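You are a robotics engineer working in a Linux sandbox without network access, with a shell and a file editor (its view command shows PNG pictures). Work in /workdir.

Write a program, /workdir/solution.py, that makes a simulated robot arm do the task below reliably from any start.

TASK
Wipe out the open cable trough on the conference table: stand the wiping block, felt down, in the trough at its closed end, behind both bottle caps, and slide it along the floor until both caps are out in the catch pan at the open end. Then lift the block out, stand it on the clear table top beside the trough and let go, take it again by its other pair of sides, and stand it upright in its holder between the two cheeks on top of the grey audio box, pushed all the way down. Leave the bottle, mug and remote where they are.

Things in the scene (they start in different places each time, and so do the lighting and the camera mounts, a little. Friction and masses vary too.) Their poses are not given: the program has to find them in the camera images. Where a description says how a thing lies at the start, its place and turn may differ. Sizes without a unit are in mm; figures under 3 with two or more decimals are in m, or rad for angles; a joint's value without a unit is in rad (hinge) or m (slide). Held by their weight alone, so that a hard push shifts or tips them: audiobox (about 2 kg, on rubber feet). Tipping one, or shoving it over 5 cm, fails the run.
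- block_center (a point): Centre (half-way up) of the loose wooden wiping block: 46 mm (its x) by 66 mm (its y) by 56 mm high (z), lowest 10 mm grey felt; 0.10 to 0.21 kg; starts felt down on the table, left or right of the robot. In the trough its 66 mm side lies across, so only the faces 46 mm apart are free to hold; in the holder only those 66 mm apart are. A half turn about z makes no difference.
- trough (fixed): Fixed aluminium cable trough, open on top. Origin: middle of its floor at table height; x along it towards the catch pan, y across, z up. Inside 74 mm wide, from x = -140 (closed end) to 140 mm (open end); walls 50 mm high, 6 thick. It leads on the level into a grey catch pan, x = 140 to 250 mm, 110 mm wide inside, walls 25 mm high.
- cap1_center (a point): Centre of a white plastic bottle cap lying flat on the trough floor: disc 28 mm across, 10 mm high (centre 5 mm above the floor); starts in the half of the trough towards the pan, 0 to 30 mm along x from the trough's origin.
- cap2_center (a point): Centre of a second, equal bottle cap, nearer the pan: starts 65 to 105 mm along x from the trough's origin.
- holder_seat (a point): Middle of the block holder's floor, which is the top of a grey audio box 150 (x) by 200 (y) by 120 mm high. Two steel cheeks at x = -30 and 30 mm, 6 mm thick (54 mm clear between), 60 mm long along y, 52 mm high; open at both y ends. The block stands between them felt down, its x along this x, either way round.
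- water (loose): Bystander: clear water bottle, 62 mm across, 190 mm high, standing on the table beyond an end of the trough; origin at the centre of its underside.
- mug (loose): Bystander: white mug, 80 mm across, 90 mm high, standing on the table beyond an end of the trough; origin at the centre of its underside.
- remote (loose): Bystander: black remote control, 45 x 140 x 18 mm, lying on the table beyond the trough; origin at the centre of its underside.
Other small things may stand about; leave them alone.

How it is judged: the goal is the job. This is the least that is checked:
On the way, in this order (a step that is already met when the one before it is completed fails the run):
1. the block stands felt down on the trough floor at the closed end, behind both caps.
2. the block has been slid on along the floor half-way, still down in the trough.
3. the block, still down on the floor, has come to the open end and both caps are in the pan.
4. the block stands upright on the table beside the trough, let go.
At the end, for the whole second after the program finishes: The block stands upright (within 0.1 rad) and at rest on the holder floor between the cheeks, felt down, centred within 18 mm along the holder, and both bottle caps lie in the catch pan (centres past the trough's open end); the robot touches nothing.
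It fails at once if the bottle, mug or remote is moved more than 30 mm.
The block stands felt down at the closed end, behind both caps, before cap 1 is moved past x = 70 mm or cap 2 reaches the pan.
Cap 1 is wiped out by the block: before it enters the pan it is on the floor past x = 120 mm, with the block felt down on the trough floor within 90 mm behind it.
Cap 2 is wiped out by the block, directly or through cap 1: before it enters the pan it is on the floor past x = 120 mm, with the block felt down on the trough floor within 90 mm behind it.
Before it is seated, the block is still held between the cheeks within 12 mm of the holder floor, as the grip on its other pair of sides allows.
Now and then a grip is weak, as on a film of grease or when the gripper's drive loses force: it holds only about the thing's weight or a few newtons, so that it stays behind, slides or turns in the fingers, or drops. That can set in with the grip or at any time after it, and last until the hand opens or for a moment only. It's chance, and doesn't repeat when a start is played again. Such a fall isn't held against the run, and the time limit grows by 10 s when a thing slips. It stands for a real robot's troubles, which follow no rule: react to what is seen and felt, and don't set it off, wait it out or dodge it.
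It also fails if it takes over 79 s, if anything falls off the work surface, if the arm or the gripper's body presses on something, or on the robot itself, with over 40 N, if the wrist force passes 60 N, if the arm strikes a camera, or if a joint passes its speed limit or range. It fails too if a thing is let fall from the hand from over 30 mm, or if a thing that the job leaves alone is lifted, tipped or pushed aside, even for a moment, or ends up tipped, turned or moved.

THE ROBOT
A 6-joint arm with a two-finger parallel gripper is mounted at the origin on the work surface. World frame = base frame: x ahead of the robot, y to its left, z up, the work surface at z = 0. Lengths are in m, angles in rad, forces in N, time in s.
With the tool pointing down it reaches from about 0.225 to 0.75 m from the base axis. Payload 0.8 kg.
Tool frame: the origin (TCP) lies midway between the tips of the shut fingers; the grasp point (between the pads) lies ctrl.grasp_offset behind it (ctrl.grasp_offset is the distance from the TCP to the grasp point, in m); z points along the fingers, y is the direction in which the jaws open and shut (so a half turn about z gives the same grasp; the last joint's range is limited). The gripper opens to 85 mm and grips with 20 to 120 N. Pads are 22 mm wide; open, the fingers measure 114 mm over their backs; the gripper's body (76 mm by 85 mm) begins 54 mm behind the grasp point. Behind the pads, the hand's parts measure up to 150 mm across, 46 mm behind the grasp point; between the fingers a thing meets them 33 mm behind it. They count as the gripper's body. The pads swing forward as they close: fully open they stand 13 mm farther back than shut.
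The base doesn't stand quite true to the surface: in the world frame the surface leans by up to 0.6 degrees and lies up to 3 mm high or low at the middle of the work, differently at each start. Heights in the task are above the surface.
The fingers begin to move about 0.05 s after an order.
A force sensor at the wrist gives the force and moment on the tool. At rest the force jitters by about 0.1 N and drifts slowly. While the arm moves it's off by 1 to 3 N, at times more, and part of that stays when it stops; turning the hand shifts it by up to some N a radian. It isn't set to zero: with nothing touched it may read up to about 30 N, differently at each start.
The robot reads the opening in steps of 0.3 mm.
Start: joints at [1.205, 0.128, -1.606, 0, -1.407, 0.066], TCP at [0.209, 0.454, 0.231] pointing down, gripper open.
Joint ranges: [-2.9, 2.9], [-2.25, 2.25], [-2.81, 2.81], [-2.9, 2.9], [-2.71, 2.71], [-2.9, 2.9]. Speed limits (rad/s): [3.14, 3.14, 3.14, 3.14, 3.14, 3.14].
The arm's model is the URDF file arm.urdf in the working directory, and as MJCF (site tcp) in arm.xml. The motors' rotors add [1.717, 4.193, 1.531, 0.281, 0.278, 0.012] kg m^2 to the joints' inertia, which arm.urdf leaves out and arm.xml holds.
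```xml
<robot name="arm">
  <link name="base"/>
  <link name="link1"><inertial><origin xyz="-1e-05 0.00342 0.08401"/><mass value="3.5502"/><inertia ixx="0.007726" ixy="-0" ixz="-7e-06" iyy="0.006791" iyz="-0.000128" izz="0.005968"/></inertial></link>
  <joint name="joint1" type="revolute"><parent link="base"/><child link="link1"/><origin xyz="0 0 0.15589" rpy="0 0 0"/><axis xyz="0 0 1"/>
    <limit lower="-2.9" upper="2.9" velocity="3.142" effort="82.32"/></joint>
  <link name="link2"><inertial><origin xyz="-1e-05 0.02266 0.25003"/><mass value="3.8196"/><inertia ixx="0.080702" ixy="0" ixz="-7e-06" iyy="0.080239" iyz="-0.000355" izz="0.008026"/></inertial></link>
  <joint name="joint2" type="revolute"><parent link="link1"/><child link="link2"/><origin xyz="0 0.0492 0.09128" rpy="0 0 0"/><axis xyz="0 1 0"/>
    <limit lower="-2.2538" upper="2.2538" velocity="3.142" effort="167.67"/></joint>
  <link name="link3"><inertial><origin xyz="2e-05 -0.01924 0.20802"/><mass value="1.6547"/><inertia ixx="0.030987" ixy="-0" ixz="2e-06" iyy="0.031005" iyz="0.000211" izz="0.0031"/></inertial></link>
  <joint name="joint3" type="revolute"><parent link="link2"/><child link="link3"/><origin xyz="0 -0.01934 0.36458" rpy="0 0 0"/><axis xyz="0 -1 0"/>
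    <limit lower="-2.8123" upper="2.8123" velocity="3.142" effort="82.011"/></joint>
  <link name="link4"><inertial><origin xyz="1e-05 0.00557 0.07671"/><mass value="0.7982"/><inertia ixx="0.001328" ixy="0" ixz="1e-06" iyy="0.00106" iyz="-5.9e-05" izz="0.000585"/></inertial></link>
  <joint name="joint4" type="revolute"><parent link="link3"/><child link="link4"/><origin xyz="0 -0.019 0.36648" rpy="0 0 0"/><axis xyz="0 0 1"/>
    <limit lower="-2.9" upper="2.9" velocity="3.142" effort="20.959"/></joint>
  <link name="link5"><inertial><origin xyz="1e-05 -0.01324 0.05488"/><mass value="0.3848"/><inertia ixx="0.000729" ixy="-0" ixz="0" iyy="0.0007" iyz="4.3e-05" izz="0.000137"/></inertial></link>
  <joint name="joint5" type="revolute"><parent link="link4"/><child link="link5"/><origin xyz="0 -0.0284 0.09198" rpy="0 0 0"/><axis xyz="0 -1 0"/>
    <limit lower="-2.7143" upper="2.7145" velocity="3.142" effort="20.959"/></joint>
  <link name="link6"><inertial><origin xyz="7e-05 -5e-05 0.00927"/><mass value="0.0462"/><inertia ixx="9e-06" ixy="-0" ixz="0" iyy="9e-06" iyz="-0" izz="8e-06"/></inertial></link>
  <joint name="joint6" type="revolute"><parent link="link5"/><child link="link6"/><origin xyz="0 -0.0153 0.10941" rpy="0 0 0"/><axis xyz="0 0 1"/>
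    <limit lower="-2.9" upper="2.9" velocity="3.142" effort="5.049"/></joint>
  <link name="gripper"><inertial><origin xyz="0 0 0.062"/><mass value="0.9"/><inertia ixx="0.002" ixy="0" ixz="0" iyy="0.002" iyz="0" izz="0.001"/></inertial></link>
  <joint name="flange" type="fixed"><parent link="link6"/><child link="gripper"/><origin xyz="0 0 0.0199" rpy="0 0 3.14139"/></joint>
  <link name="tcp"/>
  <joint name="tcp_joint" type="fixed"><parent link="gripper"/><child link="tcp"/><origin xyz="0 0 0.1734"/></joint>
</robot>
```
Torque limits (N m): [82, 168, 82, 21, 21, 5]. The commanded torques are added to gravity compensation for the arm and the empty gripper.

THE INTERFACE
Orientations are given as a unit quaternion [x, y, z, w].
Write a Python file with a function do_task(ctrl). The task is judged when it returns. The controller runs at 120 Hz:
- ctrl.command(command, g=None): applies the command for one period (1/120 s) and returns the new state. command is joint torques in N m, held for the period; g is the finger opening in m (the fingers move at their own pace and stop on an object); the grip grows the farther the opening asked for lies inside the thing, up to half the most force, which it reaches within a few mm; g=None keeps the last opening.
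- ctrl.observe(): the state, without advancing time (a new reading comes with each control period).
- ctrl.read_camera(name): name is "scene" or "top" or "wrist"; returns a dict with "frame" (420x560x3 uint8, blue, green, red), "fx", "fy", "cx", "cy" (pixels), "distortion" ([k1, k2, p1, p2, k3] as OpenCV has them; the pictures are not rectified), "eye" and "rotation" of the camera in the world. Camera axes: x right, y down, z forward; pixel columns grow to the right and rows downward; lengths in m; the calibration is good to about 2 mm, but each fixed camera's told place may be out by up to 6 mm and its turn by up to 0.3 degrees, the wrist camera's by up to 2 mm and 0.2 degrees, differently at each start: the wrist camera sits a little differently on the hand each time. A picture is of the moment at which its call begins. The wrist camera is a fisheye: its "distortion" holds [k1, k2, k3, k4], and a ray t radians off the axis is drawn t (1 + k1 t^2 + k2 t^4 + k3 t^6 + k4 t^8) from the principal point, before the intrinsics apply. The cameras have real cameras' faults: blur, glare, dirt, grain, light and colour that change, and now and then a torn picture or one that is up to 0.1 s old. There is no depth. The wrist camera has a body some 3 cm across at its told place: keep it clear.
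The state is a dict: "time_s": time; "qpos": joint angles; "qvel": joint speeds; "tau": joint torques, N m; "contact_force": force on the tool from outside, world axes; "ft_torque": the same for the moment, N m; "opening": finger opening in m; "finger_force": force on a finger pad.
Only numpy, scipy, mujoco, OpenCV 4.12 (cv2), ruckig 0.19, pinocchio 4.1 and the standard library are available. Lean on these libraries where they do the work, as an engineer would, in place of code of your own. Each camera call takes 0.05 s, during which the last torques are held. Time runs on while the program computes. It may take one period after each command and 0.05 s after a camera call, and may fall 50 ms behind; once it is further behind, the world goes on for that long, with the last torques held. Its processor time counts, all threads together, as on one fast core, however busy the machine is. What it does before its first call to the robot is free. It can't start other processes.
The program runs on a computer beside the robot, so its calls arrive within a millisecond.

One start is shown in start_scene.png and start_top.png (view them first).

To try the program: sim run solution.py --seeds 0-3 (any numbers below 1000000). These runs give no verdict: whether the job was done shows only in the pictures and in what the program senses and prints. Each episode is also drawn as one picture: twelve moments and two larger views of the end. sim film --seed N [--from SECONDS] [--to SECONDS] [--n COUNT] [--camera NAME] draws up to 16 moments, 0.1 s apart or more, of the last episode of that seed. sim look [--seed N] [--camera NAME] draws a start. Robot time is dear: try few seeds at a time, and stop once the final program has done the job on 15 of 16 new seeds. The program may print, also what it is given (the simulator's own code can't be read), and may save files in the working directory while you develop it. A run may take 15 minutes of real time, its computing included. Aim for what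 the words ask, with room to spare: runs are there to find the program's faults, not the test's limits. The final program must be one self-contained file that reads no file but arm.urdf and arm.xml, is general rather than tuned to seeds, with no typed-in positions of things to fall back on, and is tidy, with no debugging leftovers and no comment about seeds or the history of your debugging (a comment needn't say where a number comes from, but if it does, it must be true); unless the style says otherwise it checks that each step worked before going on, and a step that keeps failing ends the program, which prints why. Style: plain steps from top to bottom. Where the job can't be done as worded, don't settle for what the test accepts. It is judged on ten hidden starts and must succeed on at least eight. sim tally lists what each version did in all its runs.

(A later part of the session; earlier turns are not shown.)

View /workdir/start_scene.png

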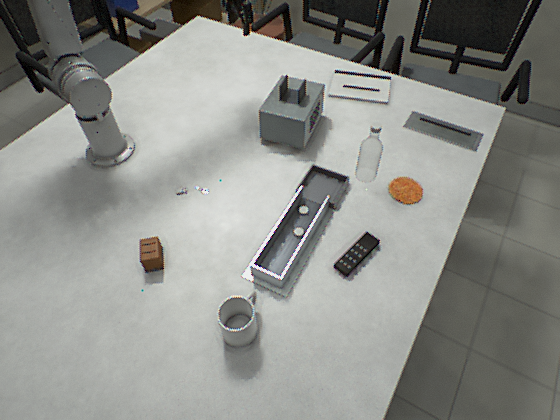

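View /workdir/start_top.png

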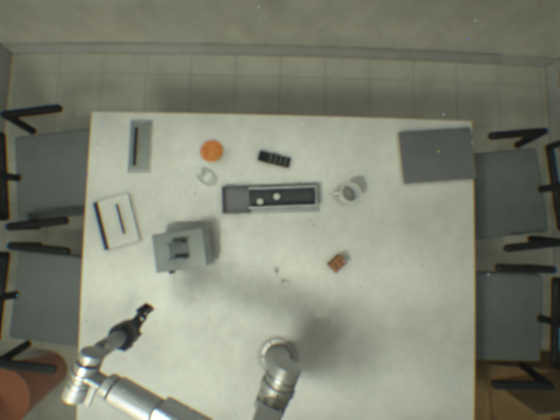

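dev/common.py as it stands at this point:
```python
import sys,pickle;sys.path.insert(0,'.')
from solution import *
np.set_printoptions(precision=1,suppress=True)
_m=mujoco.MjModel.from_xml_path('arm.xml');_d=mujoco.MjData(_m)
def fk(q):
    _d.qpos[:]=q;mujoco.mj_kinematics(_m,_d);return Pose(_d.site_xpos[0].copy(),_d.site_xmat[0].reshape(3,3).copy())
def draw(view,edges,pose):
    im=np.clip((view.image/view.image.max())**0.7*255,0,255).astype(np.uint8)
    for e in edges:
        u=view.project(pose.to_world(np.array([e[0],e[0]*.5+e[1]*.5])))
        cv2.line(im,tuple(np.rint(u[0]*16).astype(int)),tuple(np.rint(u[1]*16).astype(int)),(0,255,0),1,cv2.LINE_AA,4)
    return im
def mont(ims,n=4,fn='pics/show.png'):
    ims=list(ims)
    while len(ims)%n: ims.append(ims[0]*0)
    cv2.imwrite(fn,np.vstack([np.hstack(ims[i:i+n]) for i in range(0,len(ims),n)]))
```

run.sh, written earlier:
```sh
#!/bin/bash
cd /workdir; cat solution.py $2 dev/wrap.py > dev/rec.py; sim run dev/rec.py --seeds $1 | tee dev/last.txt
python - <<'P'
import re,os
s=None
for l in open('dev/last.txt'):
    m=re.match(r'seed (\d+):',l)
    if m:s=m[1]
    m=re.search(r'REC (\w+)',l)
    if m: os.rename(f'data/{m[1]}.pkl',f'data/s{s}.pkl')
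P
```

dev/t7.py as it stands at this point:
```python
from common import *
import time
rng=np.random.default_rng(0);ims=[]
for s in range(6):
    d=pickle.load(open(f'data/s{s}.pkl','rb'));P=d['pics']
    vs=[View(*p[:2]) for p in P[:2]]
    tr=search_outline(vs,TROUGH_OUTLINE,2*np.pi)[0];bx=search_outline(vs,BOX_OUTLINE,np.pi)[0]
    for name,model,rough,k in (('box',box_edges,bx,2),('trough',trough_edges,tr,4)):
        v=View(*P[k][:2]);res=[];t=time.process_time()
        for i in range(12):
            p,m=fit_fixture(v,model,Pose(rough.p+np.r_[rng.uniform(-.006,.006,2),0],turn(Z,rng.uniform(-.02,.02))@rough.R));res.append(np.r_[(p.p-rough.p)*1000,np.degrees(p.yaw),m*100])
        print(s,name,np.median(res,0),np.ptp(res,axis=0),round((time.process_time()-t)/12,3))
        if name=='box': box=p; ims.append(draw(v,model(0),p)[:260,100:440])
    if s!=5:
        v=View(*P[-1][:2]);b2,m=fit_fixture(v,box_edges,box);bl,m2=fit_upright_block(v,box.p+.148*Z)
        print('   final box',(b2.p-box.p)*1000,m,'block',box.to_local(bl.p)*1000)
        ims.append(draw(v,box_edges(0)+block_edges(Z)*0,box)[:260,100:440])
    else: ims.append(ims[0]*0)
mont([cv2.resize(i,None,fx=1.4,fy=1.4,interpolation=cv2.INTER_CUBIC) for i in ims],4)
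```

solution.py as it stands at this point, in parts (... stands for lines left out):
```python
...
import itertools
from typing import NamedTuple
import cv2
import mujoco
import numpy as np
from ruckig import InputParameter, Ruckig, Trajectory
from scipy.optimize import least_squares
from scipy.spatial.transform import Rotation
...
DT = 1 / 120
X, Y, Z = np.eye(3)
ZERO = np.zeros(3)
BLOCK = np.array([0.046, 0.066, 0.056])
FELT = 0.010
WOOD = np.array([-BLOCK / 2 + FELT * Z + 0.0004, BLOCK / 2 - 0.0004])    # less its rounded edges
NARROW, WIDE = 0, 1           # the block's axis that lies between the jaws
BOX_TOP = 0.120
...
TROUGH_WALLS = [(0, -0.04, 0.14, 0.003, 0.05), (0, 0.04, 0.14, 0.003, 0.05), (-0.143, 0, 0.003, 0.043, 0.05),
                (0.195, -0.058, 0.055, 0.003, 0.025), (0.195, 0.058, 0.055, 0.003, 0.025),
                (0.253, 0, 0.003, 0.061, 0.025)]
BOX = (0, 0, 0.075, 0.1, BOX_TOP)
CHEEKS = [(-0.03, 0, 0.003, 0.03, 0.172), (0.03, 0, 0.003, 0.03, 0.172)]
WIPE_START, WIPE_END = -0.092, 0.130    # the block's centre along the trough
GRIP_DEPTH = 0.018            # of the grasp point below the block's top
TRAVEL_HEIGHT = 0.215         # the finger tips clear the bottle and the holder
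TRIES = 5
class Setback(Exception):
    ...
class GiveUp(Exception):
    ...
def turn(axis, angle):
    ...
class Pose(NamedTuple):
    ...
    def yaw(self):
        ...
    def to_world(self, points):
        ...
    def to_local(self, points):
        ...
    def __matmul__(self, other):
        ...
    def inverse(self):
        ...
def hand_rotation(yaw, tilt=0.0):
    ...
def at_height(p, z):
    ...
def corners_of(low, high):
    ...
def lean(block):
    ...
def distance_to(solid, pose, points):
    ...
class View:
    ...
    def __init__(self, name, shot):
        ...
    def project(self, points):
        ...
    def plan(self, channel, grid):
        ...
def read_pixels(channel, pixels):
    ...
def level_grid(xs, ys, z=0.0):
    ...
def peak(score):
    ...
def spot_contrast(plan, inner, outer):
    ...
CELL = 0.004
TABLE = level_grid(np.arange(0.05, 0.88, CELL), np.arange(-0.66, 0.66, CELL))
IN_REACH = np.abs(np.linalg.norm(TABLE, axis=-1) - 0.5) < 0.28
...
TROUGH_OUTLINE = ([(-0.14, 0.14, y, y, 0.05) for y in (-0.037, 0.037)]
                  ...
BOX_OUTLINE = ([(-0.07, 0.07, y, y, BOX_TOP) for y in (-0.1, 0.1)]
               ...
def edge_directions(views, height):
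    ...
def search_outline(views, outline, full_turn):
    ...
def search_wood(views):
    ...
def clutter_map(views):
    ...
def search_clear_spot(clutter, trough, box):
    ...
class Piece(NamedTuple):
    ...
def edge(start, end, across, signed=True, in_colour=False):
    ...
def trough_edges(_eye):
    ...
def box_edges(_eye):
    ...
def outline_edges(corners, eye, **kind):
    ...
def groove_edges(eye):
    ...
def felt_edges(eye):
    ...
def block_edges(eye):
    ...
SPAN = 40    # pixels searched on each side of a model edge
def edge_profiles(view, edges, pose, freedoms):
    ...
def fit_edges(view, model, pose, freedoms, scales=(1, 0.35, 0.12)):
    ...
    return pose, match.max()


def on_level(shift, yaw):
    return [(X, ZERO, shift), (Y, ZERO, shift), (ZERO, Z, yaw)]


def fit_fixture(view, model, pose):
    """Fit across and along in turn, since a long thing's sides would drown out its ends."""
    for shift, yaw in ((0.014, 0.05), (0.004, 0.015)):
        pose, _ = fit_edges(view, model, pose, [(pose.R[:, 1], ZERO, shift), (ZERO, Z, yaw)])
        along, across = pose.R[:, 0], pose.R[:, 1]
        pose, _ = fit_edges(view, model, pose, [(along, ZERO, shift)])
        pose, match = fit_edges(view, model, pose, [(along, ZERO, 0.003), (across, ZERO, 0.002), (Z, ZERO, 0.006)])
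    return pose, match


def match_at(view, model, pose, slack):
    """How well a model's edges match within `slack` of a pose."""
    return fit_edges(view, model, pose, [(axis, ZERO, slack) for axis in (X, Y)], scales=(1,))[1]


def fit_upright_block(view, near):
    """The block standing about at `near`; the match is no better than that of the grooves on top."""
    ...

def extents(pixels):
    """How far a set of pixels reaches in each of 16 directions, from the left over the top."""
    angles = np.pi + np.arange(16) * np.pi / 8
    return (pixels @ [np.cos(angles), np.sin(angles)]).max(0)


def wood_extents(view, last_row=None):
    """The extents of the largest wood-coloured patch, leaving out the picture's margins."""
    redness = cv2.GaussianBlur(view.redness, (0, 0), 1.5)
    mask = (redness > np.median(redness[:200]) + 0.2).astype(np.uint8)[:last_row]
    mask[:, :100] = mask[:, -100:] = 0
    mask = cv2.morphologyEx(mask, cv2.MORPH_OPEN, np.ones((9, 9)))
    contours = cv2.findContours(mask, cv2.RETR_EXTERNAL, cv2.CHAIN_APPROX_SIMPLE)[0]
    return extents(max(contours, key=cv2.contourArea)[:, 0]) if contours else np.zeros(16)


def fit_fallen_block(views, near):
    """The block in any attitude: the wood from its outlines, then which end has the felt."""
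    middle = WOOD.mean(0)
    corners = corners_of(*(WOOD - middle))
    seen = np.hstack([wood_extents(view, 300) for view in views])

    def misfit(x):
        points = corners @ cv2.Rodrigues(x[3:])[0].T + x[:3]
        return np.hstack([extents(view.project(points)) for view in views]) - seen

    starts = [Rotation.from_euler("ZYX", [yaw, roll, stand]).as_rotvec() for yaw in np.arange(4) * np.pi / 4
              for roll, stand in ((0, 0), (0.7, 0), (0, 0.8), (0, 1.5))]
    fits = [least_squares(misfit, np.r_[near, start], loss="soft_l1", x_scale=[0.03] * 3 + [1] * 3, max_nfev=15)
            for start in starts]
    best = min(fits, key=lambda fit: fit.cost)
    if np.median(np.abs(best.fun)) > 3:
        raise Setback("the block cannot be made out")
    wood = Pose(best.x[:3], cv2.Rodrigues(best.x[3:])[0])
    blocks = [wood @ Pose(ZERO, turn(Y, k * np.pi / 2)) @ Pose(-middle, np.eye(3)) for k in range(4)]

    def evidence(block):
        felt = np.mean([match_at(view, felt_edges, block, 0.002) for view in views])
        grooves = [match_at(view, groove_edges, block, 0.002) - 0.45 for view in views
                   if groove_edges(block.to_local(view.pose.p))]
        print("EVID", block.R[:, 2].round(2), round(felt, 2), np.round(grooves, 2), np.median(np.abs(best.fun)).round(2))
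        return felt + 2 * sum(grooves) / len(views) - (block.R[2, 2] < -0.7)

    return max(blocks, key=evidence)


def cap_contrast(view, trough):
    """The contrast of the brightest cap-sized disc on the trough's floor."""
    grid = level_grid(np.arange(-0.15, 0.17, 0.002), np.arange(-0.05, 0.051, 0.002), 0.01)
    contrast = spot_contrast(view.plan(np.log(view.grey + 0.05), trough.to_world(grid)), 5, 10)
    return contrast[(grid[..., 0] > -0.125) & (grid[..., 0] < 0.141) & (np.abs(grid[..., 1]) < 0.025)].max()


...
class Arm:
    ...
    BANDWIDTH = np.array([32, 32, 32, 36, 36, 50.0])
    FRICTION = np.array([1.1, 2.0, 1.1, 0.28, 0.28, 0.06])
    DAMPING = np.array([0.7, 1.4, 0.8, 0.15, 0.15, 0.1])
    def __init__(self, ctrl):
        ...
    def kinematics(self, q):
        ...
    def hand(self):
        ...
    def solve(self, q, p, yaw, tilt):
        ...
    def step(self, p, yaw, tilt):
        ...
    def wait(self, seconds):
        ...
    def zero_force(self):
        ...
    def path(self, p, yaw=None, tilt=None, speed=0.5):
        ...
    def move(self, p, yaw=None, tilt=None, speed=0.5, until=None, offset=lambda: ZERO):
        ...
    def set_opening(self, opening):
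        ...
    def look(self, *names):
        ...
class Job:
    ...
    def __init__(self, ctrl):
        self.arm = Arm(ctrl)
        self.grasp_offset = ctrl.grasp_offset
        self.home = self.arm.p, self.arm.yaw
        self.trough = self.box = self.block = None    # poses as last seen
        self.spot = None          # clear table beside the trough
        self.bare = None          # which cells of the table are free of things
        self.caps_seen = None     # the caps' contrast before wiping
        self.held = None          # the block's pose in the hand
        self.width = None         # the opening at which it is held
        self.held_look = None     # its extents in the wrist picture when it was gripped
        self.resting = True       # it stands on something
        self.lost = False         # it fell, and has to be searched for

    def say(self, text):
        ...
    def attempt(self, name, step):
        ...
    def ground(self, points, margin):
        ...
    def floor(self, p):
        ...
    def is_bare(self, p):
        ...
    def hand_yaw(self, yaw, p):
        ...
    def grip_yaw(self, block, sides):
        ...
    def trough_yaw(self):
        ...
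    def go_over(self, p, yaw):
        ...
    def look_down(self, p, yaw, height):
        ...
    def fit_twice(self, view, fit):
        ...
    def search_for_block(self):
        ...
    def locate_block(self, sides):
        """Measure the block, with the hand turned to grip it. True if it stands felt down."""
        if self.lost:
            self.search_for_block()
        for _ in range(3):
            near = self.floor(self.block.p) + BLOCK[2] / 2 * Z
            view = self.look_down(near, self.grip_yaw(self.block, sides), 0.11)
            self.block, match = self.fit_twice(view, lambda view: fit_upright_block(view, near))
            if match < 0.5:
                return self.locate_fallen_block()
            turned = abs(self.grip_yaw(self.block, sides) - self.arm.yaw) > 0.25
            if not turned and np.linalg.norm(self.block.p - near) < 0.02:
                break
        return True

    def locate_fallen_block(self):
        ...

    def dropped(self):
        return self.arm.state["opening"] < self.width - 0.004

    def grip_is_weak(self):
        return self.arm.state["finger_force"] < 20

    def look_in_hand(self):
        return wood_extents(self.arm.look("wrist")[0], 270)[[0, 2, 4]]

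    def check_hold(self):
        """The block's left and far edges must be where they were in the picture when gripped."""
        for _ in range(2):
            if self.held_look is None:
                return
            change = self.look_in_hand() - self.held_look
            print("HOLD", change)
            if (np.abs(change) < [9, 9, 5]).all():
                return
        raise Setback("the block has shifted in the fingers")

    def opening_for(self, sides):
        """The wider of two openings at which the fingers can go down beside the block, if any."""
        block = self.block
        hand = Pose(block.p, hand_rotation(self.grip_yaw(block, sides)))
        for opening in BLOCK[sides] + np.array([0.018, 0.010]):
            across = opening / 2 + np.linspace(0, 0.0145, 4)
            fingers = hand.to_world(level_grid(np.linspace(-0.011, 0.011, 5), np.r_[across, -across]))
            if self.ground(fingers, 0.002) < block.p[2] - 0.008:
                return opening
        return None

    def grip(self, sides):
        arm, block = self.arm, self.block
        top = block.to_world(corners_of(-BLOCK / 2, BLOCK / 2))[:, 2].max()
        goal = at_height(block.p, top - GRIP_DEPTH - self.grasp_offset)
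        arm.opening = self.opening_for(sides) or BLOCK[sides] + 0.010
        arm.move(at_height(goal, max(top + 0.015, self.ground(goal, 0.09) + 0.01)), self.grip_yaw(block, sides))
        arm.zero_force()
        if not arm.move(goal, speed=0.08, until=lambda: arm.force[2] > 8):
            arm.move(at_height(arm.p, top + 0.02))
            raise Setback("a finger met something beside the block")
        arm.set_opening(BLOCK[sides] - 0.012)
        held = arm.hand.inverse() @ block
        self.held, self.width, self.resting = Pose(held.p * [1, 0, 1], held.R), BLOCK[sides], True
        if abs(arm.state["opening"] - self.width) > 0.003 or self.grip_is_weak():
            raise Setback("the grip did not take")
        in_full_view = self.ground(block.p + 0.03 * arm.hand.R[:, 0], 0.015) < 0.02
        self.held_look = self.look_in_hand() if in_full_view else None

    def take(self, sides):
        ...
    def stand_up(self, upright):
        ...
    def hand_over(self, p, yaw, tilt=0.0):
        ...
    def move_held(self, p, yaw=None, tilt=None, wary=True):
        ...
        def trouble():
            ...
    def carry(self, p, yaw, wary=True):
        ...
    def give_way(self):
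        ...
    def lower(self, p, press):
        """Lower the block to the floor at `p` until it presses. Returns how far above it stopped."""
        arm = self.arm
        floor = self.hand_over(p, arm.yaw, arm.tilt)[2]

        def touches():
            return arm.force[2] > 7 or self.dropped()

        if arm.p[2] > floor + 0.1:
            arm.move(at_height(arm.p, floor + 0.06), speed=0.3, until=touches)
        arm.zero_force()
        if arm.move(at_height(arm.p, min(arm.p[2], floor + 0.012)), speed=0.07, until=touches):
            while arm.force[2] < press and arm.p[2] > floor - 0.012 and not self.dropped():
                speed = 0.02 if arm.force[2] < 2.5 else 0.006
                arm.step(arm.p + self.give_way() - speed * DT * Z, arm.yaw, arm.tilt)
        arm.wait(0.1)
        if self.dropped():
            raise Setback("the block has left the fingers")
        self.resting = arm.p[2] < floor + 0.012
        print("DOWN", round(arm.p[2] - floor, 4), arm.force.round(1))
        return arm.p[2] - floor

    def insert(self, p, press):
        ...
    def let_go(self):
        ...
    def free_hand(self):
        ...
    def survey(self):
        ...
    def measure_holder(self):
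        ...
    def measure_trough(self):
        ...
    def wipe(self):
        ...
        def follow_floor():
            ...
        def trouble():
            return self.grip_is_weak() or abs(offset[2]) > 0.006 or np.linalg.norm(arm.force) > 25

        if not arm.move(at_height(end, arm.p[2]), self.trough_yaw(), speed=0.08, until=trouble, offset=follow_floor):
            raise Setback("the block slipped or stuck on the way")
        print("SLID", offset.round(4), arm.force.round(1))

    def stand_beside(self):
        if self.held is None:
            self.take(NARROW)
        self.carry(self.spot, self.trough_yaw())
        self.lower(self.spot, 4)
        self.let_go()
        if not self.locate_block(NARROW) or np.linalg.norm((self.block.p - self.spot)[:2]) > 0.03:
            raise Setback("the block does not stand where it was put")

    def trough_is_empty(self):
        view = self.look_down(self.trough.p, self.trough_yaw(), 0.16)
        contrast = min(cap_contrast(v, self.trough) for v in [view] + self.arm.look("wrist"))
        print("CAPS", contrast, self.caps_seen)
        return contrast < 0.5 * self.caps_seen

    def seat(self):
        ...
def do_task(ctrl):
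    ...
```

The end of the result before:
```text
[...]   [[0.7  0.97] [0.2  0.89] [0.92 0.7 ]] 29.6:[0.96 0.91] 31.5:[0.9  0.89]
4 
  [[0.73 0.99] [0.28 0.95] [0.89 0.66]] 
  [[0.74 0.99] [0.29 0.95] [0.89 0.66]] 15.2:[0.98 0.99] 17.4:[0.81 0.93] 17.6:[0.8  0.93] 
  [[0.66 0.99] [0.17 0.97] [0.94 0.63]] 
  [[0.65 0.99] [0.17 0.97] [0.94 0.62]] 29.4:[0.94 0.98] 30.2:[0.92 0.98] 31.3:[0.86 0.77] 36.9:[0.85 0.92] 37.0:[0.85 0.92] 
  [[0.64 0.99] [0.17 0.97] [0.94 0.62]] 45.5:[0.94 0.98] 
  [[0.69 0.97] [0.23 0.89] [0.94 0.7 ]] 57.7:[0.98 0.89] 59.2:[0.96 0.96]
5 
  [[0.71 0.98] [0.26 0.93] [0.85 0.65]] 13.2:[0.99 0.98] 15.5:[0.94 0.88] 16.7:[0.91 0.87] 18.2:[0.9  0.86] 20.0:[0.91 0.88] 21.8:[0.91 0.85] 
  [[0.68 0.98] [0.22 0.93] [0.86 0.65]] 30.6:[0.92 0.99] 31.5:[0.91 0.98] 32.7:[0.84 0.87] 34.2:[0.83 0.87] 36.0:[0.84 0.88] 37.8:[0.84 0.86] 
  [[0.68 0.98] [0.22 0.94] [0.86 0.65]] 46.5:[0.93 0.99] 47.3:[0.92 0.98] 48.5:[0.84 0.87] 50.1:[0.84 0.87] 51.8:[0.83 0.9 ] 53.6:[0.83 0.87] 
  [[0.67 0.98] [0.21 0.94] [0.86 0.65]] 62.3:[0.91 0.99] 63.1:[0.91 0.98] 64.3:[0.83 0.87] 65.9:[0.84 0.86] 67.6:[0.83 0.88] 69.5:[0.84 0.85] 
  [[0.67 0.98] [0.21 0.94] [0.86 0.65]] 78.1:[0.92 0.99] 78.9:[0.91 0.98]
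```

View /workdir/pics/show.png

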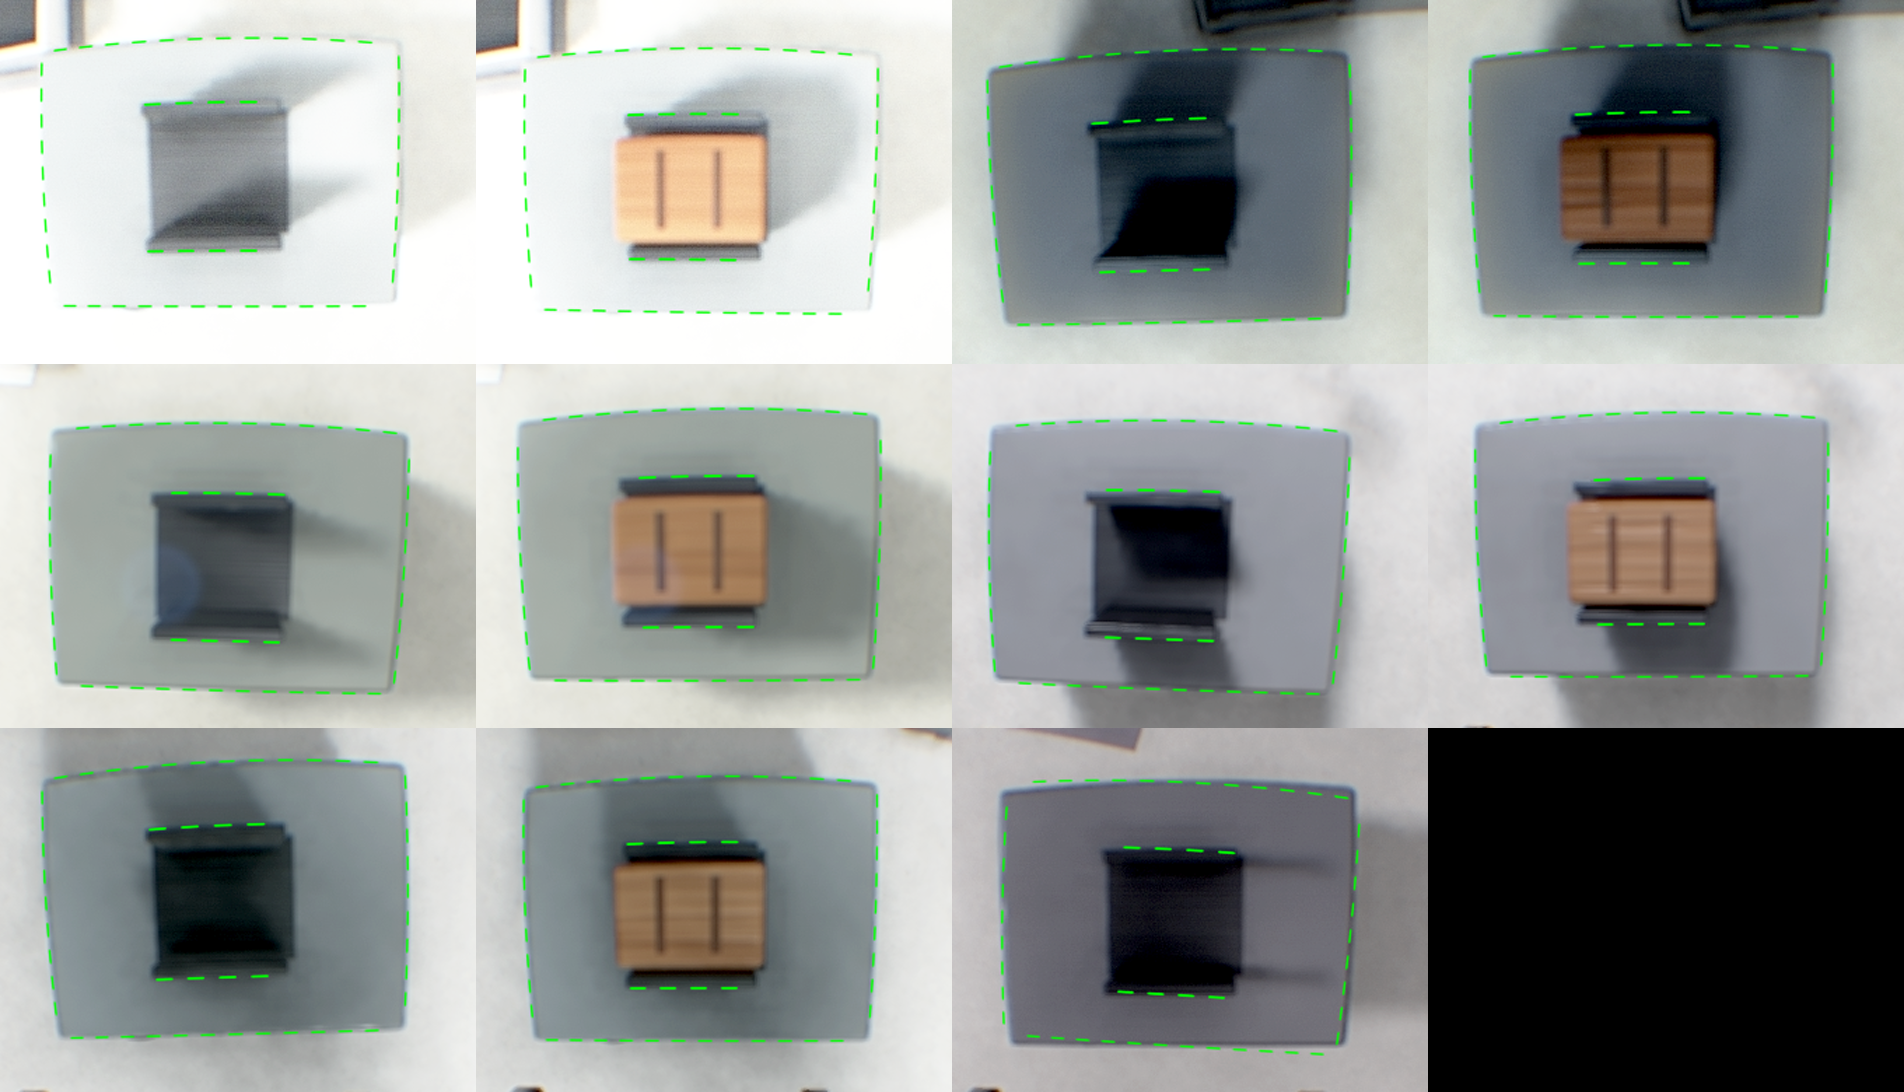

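```bash
cd /workdir; python - <<'E'
s=open('solution.py').read()
a=s.index('def fit_fixture'); b=s.index('def match_at')
s=s[:a]+'''def fit_fixture(view, model, pose):
    """Its place along its own x gets a search to itself: long sides would drown out the ends."""
    for shift, yaw in ((0.014, 0.07), (0.004, 0.02)):
        along, across = pose.R[:, 0], pose.R[:, 1]
        pose, _ = fit_edges(view, model, pose, [(along, ZERO, shift), (across, ZERO, shift), (ZERO, Z, yaw)])
        along, across = pose.R[:, 0], pose.R[:, 1]
        pose, _ = fit_edges(view, model, pose, [(along, ZERO, 0.012)])
        pose, match = fit_edges(view, model, pose, [(along, ZERO, 0.003), (across, ZERO, 0.002), (Z, ZERO, 0.006)])
    return pose, match


'''+s[b:]
open('solution.py','w').write(s)
E
python dev/t7.py
cat > dev/t9.py <<'E'
from common import *
ims=[]
for s in (0,2,3,4):
    d=pickle.load(open(f'data/s{s}.pkl','rb'));P=d['pics']
    vs=[View(*p[:2]) for p in P[:2]];bx=search_outline(vs,BOX_OUTLINE,np.pi)[0]
    v0=View(*P[2][:2]);box,m=fit_fixture(v0,box_edges,bx)
    if box.R[0,0]<0: box=Pose(box.p,box.R@turn(Z,np.pi))
    g=np.arange(50,-50.01,-.2)/1000
    for v in (v0,View(*P[-1][:2])):
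        im=v.plan(v.image,box.to_world(level_grid(g,g,.174)));im=((im/im.max())**.5*255).astype(np.uint8)
        for x in (-33,-27,-23,23,27,33): im[250-5*x,::4]=(0,255,0) if abs(x)>23 else (255,0,0)
        ims.append(im)
mont(ims,4)
E
python dev/t9.py
```

View /workdir/pics/show.png

```text
0 box [  5.3   1.2  -3.4 168.8  41.1] [0.7 0.4 3.1 1.  1.1] 0.095
0 trough [-0.5 -2.9  2.4 80.5 42.9] [0.2 0.2 0.4 0.1 0.5] 0.201
   final box [-0.1  0.  -0.1] 0.3955732 block [ -2.2   0.3 148. ]
1 box [ -3.1   2.9   0.2 178.5  55.5] [0.2 0.1 0.3 0.1 0.1] 0.095
1 trough [-0.8 -1.2 -1.3 99.  77.7] [0.2 0.3 0.6 0.1 0.3] 0.199
   final box [-0.1  0.1  0.5] 0.56858706 block [ -1.   -1.3 148. ]
2 box [-6.7 -2.6 -3.6  4.4 67.6] [0.1 0.2 0.3 0.1 0.2] 0.094
2 trough [-6.4 -6.  -3.9 82.  68.9] [0.2 0.3 0.5 0.1 0.4] 0.195
   final box [-0.1  0.3 -0.3] 0.6893132 block [  3.   -0.6 148. ]
3 box [-7.2  3.8 -2.3 15.8 51.7] [0.2 0.1 0.7 0.1 0.3] 0.095
3 trough [-6.5  2.7 -2.8 91.4 72.5] [0.2 0.3 0.5 0.1 0.3] 0.204
   final box [-0.1  0.2  0.3] 0.54206926 block [  2.4   0.4 148. ]
4 box [  6.2  -2.4   1.  175.7  66.3] [0.2 0.1 0.4 0.1 0.4] 0.096
4 trough [ 5.2 -1.1  1.  81.7 71.8] [0.2 0.2 0.8 0.1 0.4] 0.203
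   final box [ 0.3 -0.  -0.3] 0.65734845 block [ -2.7  -0.7 148. ]
5 box [-2.3 -1.6 -6.  11.8 78.1] [0.2 0.2 0.4 0.1 0.5] 0.105
5 trough [ 1.2  0.1 -4.6 85.8 70.8] [0.1 0.4 0.7 0.1 0.2] 0.239
```

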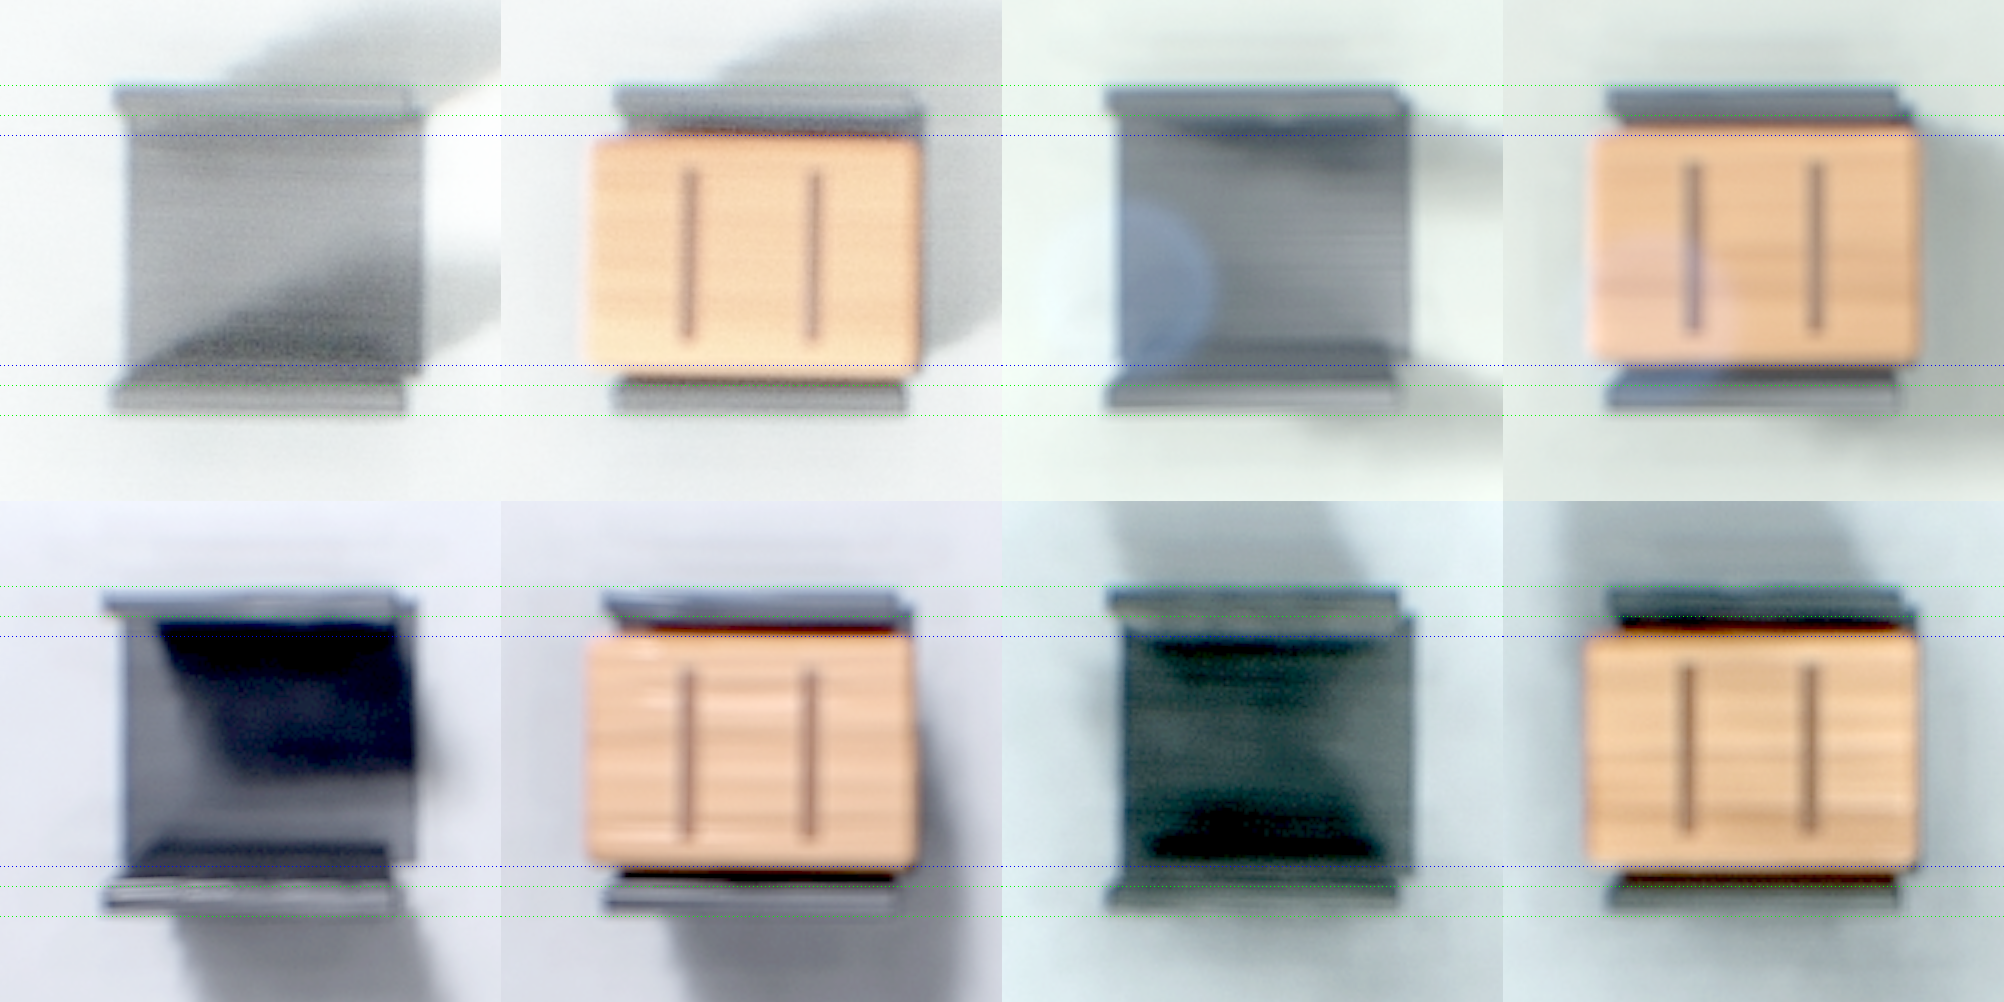

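```bash
cd /workdir; python - <<'E'
s=open('solution.py').read()
def rep(a,b):
    global s
    assert s.count(a)==1,a
    s=s.replace(a,b)
rep('''def wood_extents(view, last_row=None):''','''def wood_extents(view):''')
rep('''    mask = (redness > np.median(redness[:200]) + 0.2).astype(np.uint8)[:last_row]
''','''    mask = (redness > np.median(redness[:200]) + 0.14).astype(np.uint8)[:300]
''')
rep("wood_extents(view, 300)","wood_extents(view)")
rep('''def cap_contrast(''','''def held_outline(view):
    """The level and the upright edges of the wood ahead of the fingers, each as a unit vector."""
    wood = np.clip((view.redness - np.median(view.redness[:200])) / 0.25, 0, 1)
    level = np.gradient(cv2.GaussianBlur(wood, (0, 0), 2), axis=0)[140:235, 130:380]
    upright = np.gradient(cv2.GaussianBlur(wood, (0, 0), 4), axis=1)[140:265, 130:380]
    return [edges.ravel() / (np.linalg.norm(edges) + 1e-9) for edges in (level, upright)]


def cap_contrast(''')
a=s.index('    def look_in_hand'); b=s.index('    def opening_for')
s=s[:a]+'''    def check_hold(self):
        """The block's outline in the wrist picture must be where it was when it was gripped."""
        if self.outline is None:
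            return
        for _ in range(2):
            outline = held_outline(self.arm.look("wrist")[0])
            print("HOLD", np.round([now @ then for now, then in zip(outline, self.outline)], 2))
            if all(now @ then > 0.5 for now, then in zip(outline, self.outline)):
                return
        raise Setback("the block has shifted in the fingers")

'''+s[b:]
rep("self.held_look = self.look_in_hand() if in_full_view else None",'self.outline = held_outline(arm.look("wrist")[0]) if in_full_view else None')
rep("self.held_look = None     # its extents in the wrist picture when it was gripped","self.outline = None       # its outline in the wrist picture when it was gripped")
rep("self.resting = arm.p[2] < floor + 0.012","self.resting = arm.p[2] < floor + 0.02")
rep("            if match < 0.5:\n","            if match < 0.38:\n")
a=s.index('    def stand_beside'); b=s.index('    def trough_is_empty')
s=s[:a]+'''    def stands_on_spot(self):
        return self.locate_block(NARROW) and np.linalg.norm((self.block.p - self.spot)[:2]) < 0.02

    def stand_beside(self):
        if self.held is None:
            if self.stands_on_spot():
                return
            self.take(NARROW)
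        self.carry(self.spot, self.trough_yaw())
        self.lower(self.spot, 4)
        self.let_go()
        if not self.stands_on_spot():
            raise Setback("the block does not stand where it was put")

'''+s[b:]
open('solution.py','w').write(s)
E
cat > dev/inj.sh <<'E'
#!/bin/bash
# inj.sh seed "python condition on job/arm/loc/bl"
cd /workdir; cat > dev/inj.py <<P

_step=Arm.step; _ji=Job.__init__; _S={'n':-1}
def _init(self,c): _ji(self,c); _S['job']=self
Job.__init__=_init
def _inj(arm,*a):
    job=_S.get('job')
    if _S['n']<0 and job is not None and job.held is not None:
        loc=job.trough.to_local(arm.p); bl=job.box.to_local(arm.p); wide=job.width>0.06
        if $2: _S['n']=22; print('INJECT',arm.state['time_s'],loc,bl)
    if _S['n']>0:
        _S['n']-=1; o=arm.opening; arm.opening=job.width+0.006; _step(arm,*a); arm.opening=o
    else: _step(arm,*a)
Arm.step=_inj
P
dev/run.sh $1 dev/inj.py
E
chmod +x dev/inj.sh; dev/inj.sh 5 "not wide and loc[0]<-0.04 and abs(loc[1])<0.055"; dev/inj.sh 6 "wide and np.linalg.norm(bl[:2])<0.15"
```

```text
seed 5: ran (18.68 s, 0.72 s of it while the program computed)
  peaks (forces smoothed over 0.04 s; joint_speed as a share of its limit): {'wrist_N': 27.89, 'joint_speed': 0.68}
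  printed:
    ROUGH [ 0.606 -0.132  0.   ] [ 0.422 -0.348  0.   ] [0.322 0.368 0.   ] [0.73 0.62 0.24]
      0.2 s  survey the table: done
    FIT [ 0.4196 -0.3496 -0.0059] [ 0.4195 -0.3497 -0.0059] 0.206 0.205 0.78
      3.3 s  measure the holder: done
    FIT [ 0.6072 -0.132  -0.0047] [ 0.6072 -0.1319 -0.0046] 1.497 1.497 0.71
      5.3 s  measure the trough: done
    FIT [0.3232 0.3749 0.0233] [0.3232 0.3749 0.0233] 2.673 2.671 0.59
    FIT [0.3236 0.3742 0.0233] [0.3235 0.3743 0.0233] 2.665 2.667 0.55
    HOLD [0.99 0.98]
    HOLD [0.94 0.88]
    INJECT 16.3333 [-0.0442  0.0547  0.0895] [0.1634 0.1474 0.0907]
    HOLD [-0.    0.33]
    HOLD [-0.    0.33]
     17.1 s  wipe the trough: the block has shifted in the fingers
     17.1 s  wipe the trough: the block has met something
     17.1 s  wipe the trough: the block has met something
     17.2 s  wipe the trough: the block has met something
     17.2 s  wipe the trough: the block has met something
     17.2 s  giving up: 'wipe the trough' failed 5 times
    REC r733854
seed 5 drawn, picture: /workdir/pics/film_20_5.png
1 run
seed 6: ran (90.93 s, 1.21 s of it while the program computed)
  peaks (forces smoothed over 0.04 s; joint_speed as a share of its limit): {'wrist_N': 7.24, 'joint_speed': 0.69}
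  printed:
    ROUGH [0.594 0.008 0.   ] [ 0.486 -0.416  0.   ] [0.478 0.284 0.   ] [0.7  0.52 0.46]
      0.2 s  survey the table: done
    FIT [ 0.4835 -0.4167  0.0036] [ 0.4834 -0.4168  0.0038] 0.174 0.173 0.62
      3.3 s  measure the holder: done
    FIT [0.5927 0.0139 0.0038] [0.5927 0.0137 0.0035] 1.529 1.528 0.7
      5.7 s  measure the trough: done
    FIT [0.4854 0.2964 0.0317] [0.4854 0.2965 0.0317] -0.394 -0.391 0.3
    EVID [-0.01 -0.05  1.  ] 0.47 [-0.12 -0.1 ] 1.19
    EVID [ 0.94 -0.33 -0.01] 0.16 [] 1.19
    EVID [ 0.01  0.05 -1.  ] 0.53 [] 1.19
    EVID [-0.94  0.33  0.01] 0.14 [] 1.19
    FALLEN [0.486  0.2982 0.0264] [-0.01 -0.05  1.  ]
     10.8 s  the block has fallen over
    HOLD [0.98 0.99]
    DOWN -0.0076 [-0.8  0.1  6.6]
    FIT [ 0.4399 -0.0407  0.0317] [ 0.4399 -0.0409  0.0317] 1.474 1.47 0.41
    HOLD [0.93 0.98]
    HOLD [0.95 0.98]
    HOLD [0.86 0.84]
    DOWN -0.0014 [-0.1  0.   5.2]
    SLID [ 0.     -0.      0.0006] [-0.1 -0.5  4.8]
     28.6 s  wipe the trough: done
    HOLD [0.93 0.94]
    DOWN -0.0002 [-0.2 -0.2  3. ]
    FIT [ 0.4382 -0.0405  0.0317] [ 0.4381 -0.0405  0.0317] 1.525 1.528 0.45
     34.4 s  stand the block beside it: done
    CAPS 0.22692557 1.1580255
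    FIT [ 0.4399 -0.0421  0.0317] [ 0.4399 -0.0419  0.0317] 1.532 1.537 0.38
     39.7 s  seat the block: the grip has gone weak
    DOWN -0.0121 [-0.3  0.1 -0.4]
    FIT [ 0.4405 -0.0419  0.0317] [ 0.4405 -0.0418  0.0317] 1.549 1.546 0.37
    EVID [0.02 0.03 1.  ] 0.5 [-0.2   0.02] 0.74
    EVID [ 0.03  1.   -0.03] 0.07 [] 0.74
    EVID [-0.02 -0.03 -1.  ] 0.63 [] 0.74
    EVID [-0.03 -1.    0.03] 0.08 [] 0.74
    FALLEN [ 0.4404 -0.0431  0.0257] [0.02 0.03 1.  ]
     44.8 s  the block has fallen over
    HOLD [0.99 0.99]
    DOWN -0.0072 [-0.5  0.   5.5]
    FIT [ 0.4395 -0.0404  0.0317] [ 0.4395 -0.0404  0.0317] -0.032 -0.035 0.38
     54.8 s  seat the block: the grip has gone weak
    DOWN -0.012 [-0.4  0.2 -0.7]
    FIT [ 0.4394 -0.0405  0.0317] [ 0.4395 -0.0405  0.0317] -0.025 -0.022 0.38
    EVID [ 0.04 -0.01  1.  ] 0.64 [-0.1  -0.08] 0.79
    EVID [ 1.   -0.03 -0.04] 0.11 [] 0.79
    EVID [-0.04  0.01 -1.  ] 0.6 [] 0.79
    EVID [-1.    0.03  0.04] 0.08 [] 0.79
    FALLEN [ 0.438  -0.0405  0.0255] [ 0.04 -0.01  1.  ]
     59.9 s  the block has fallen over
    HOLD [0.96 0.98]
    DOWN -0.0074 [ 0.1 -0.3  3.2]
    FIT [ 0.4396 -0.0405  0.0317] [ 0.4396 -0.0403  0.0317] -0.037 -0.04 0.38
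    EVID [ 0.04 -0.01  1.  ] 0.63 [-0.1  -0.08] 0.68
    EVID [ 1.   -0.04 -0.04] 0.11 [] 0.68
    EVID [-0.04  0.01 -1.  ] 0.6 [] 0.68
    EVID [-1.    0.04  0.04] 0.08 [] 0.68
    FALLEN [ 0.438  -0.0403  0.0255] [ 0.04 -0.01  1.  ]
     68.9 s  the block has fallen over
    HOLD [0.96 0.98]
    DOWN -0.0075 [-0.1  0.3  2.2]
    FIT [ 0.4398 -0.0404  0.0317] [ 0.4398 -0.0404  0.0317] -0.035 -0.035 0.38
    EVID [ 0.04 -0.01  1.  ] 0.63 [-0.1  -0.08] 0.64
    EVID [ 1.   -0.04 -0.04] 0.07 [] 0.64
    EVID [-0.04  0.01 -1.  ] 0.59 [] 0.64
    EVID [-1.    0.04  0.04] 0.1 [] 0.64
    FALLEN [ 0.4382 -0.0402  0.0257] [ 0.04 -0.01  1.  ]
     77.8 s  seat the block: the block does not stand
    FIT [ 0.4399 -0.0402  0.0317] [ 0.4399 -0.0402  0.0317] -0.036 -0.034 0.39
    HOLD [0.97 0.98]
    INJECT 82.8833 [-0.289   0.1138  0.2118] [0.0088 0.1474 0.2117]
     83.3 s  seat the block: the block has left the fingers
    FIT [ 0.4731 -0.3776  0.0317] [ 0.4724 -0.3699  0.0317] 1.694 1.688 0.06
    FIT [ 0.4724 -0.3699  0.0317] [ 0.4725 -0.3699  0.0317] 1.688 1.685 0.06
     89.3 s  seat the block: the block cannot be made out
     89.3 s  giving up: 'seat the block' failed 5 times
    REC r835461
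seed 6 drawn, picture: /workdir/pics/film_21_6.png
1 run
```

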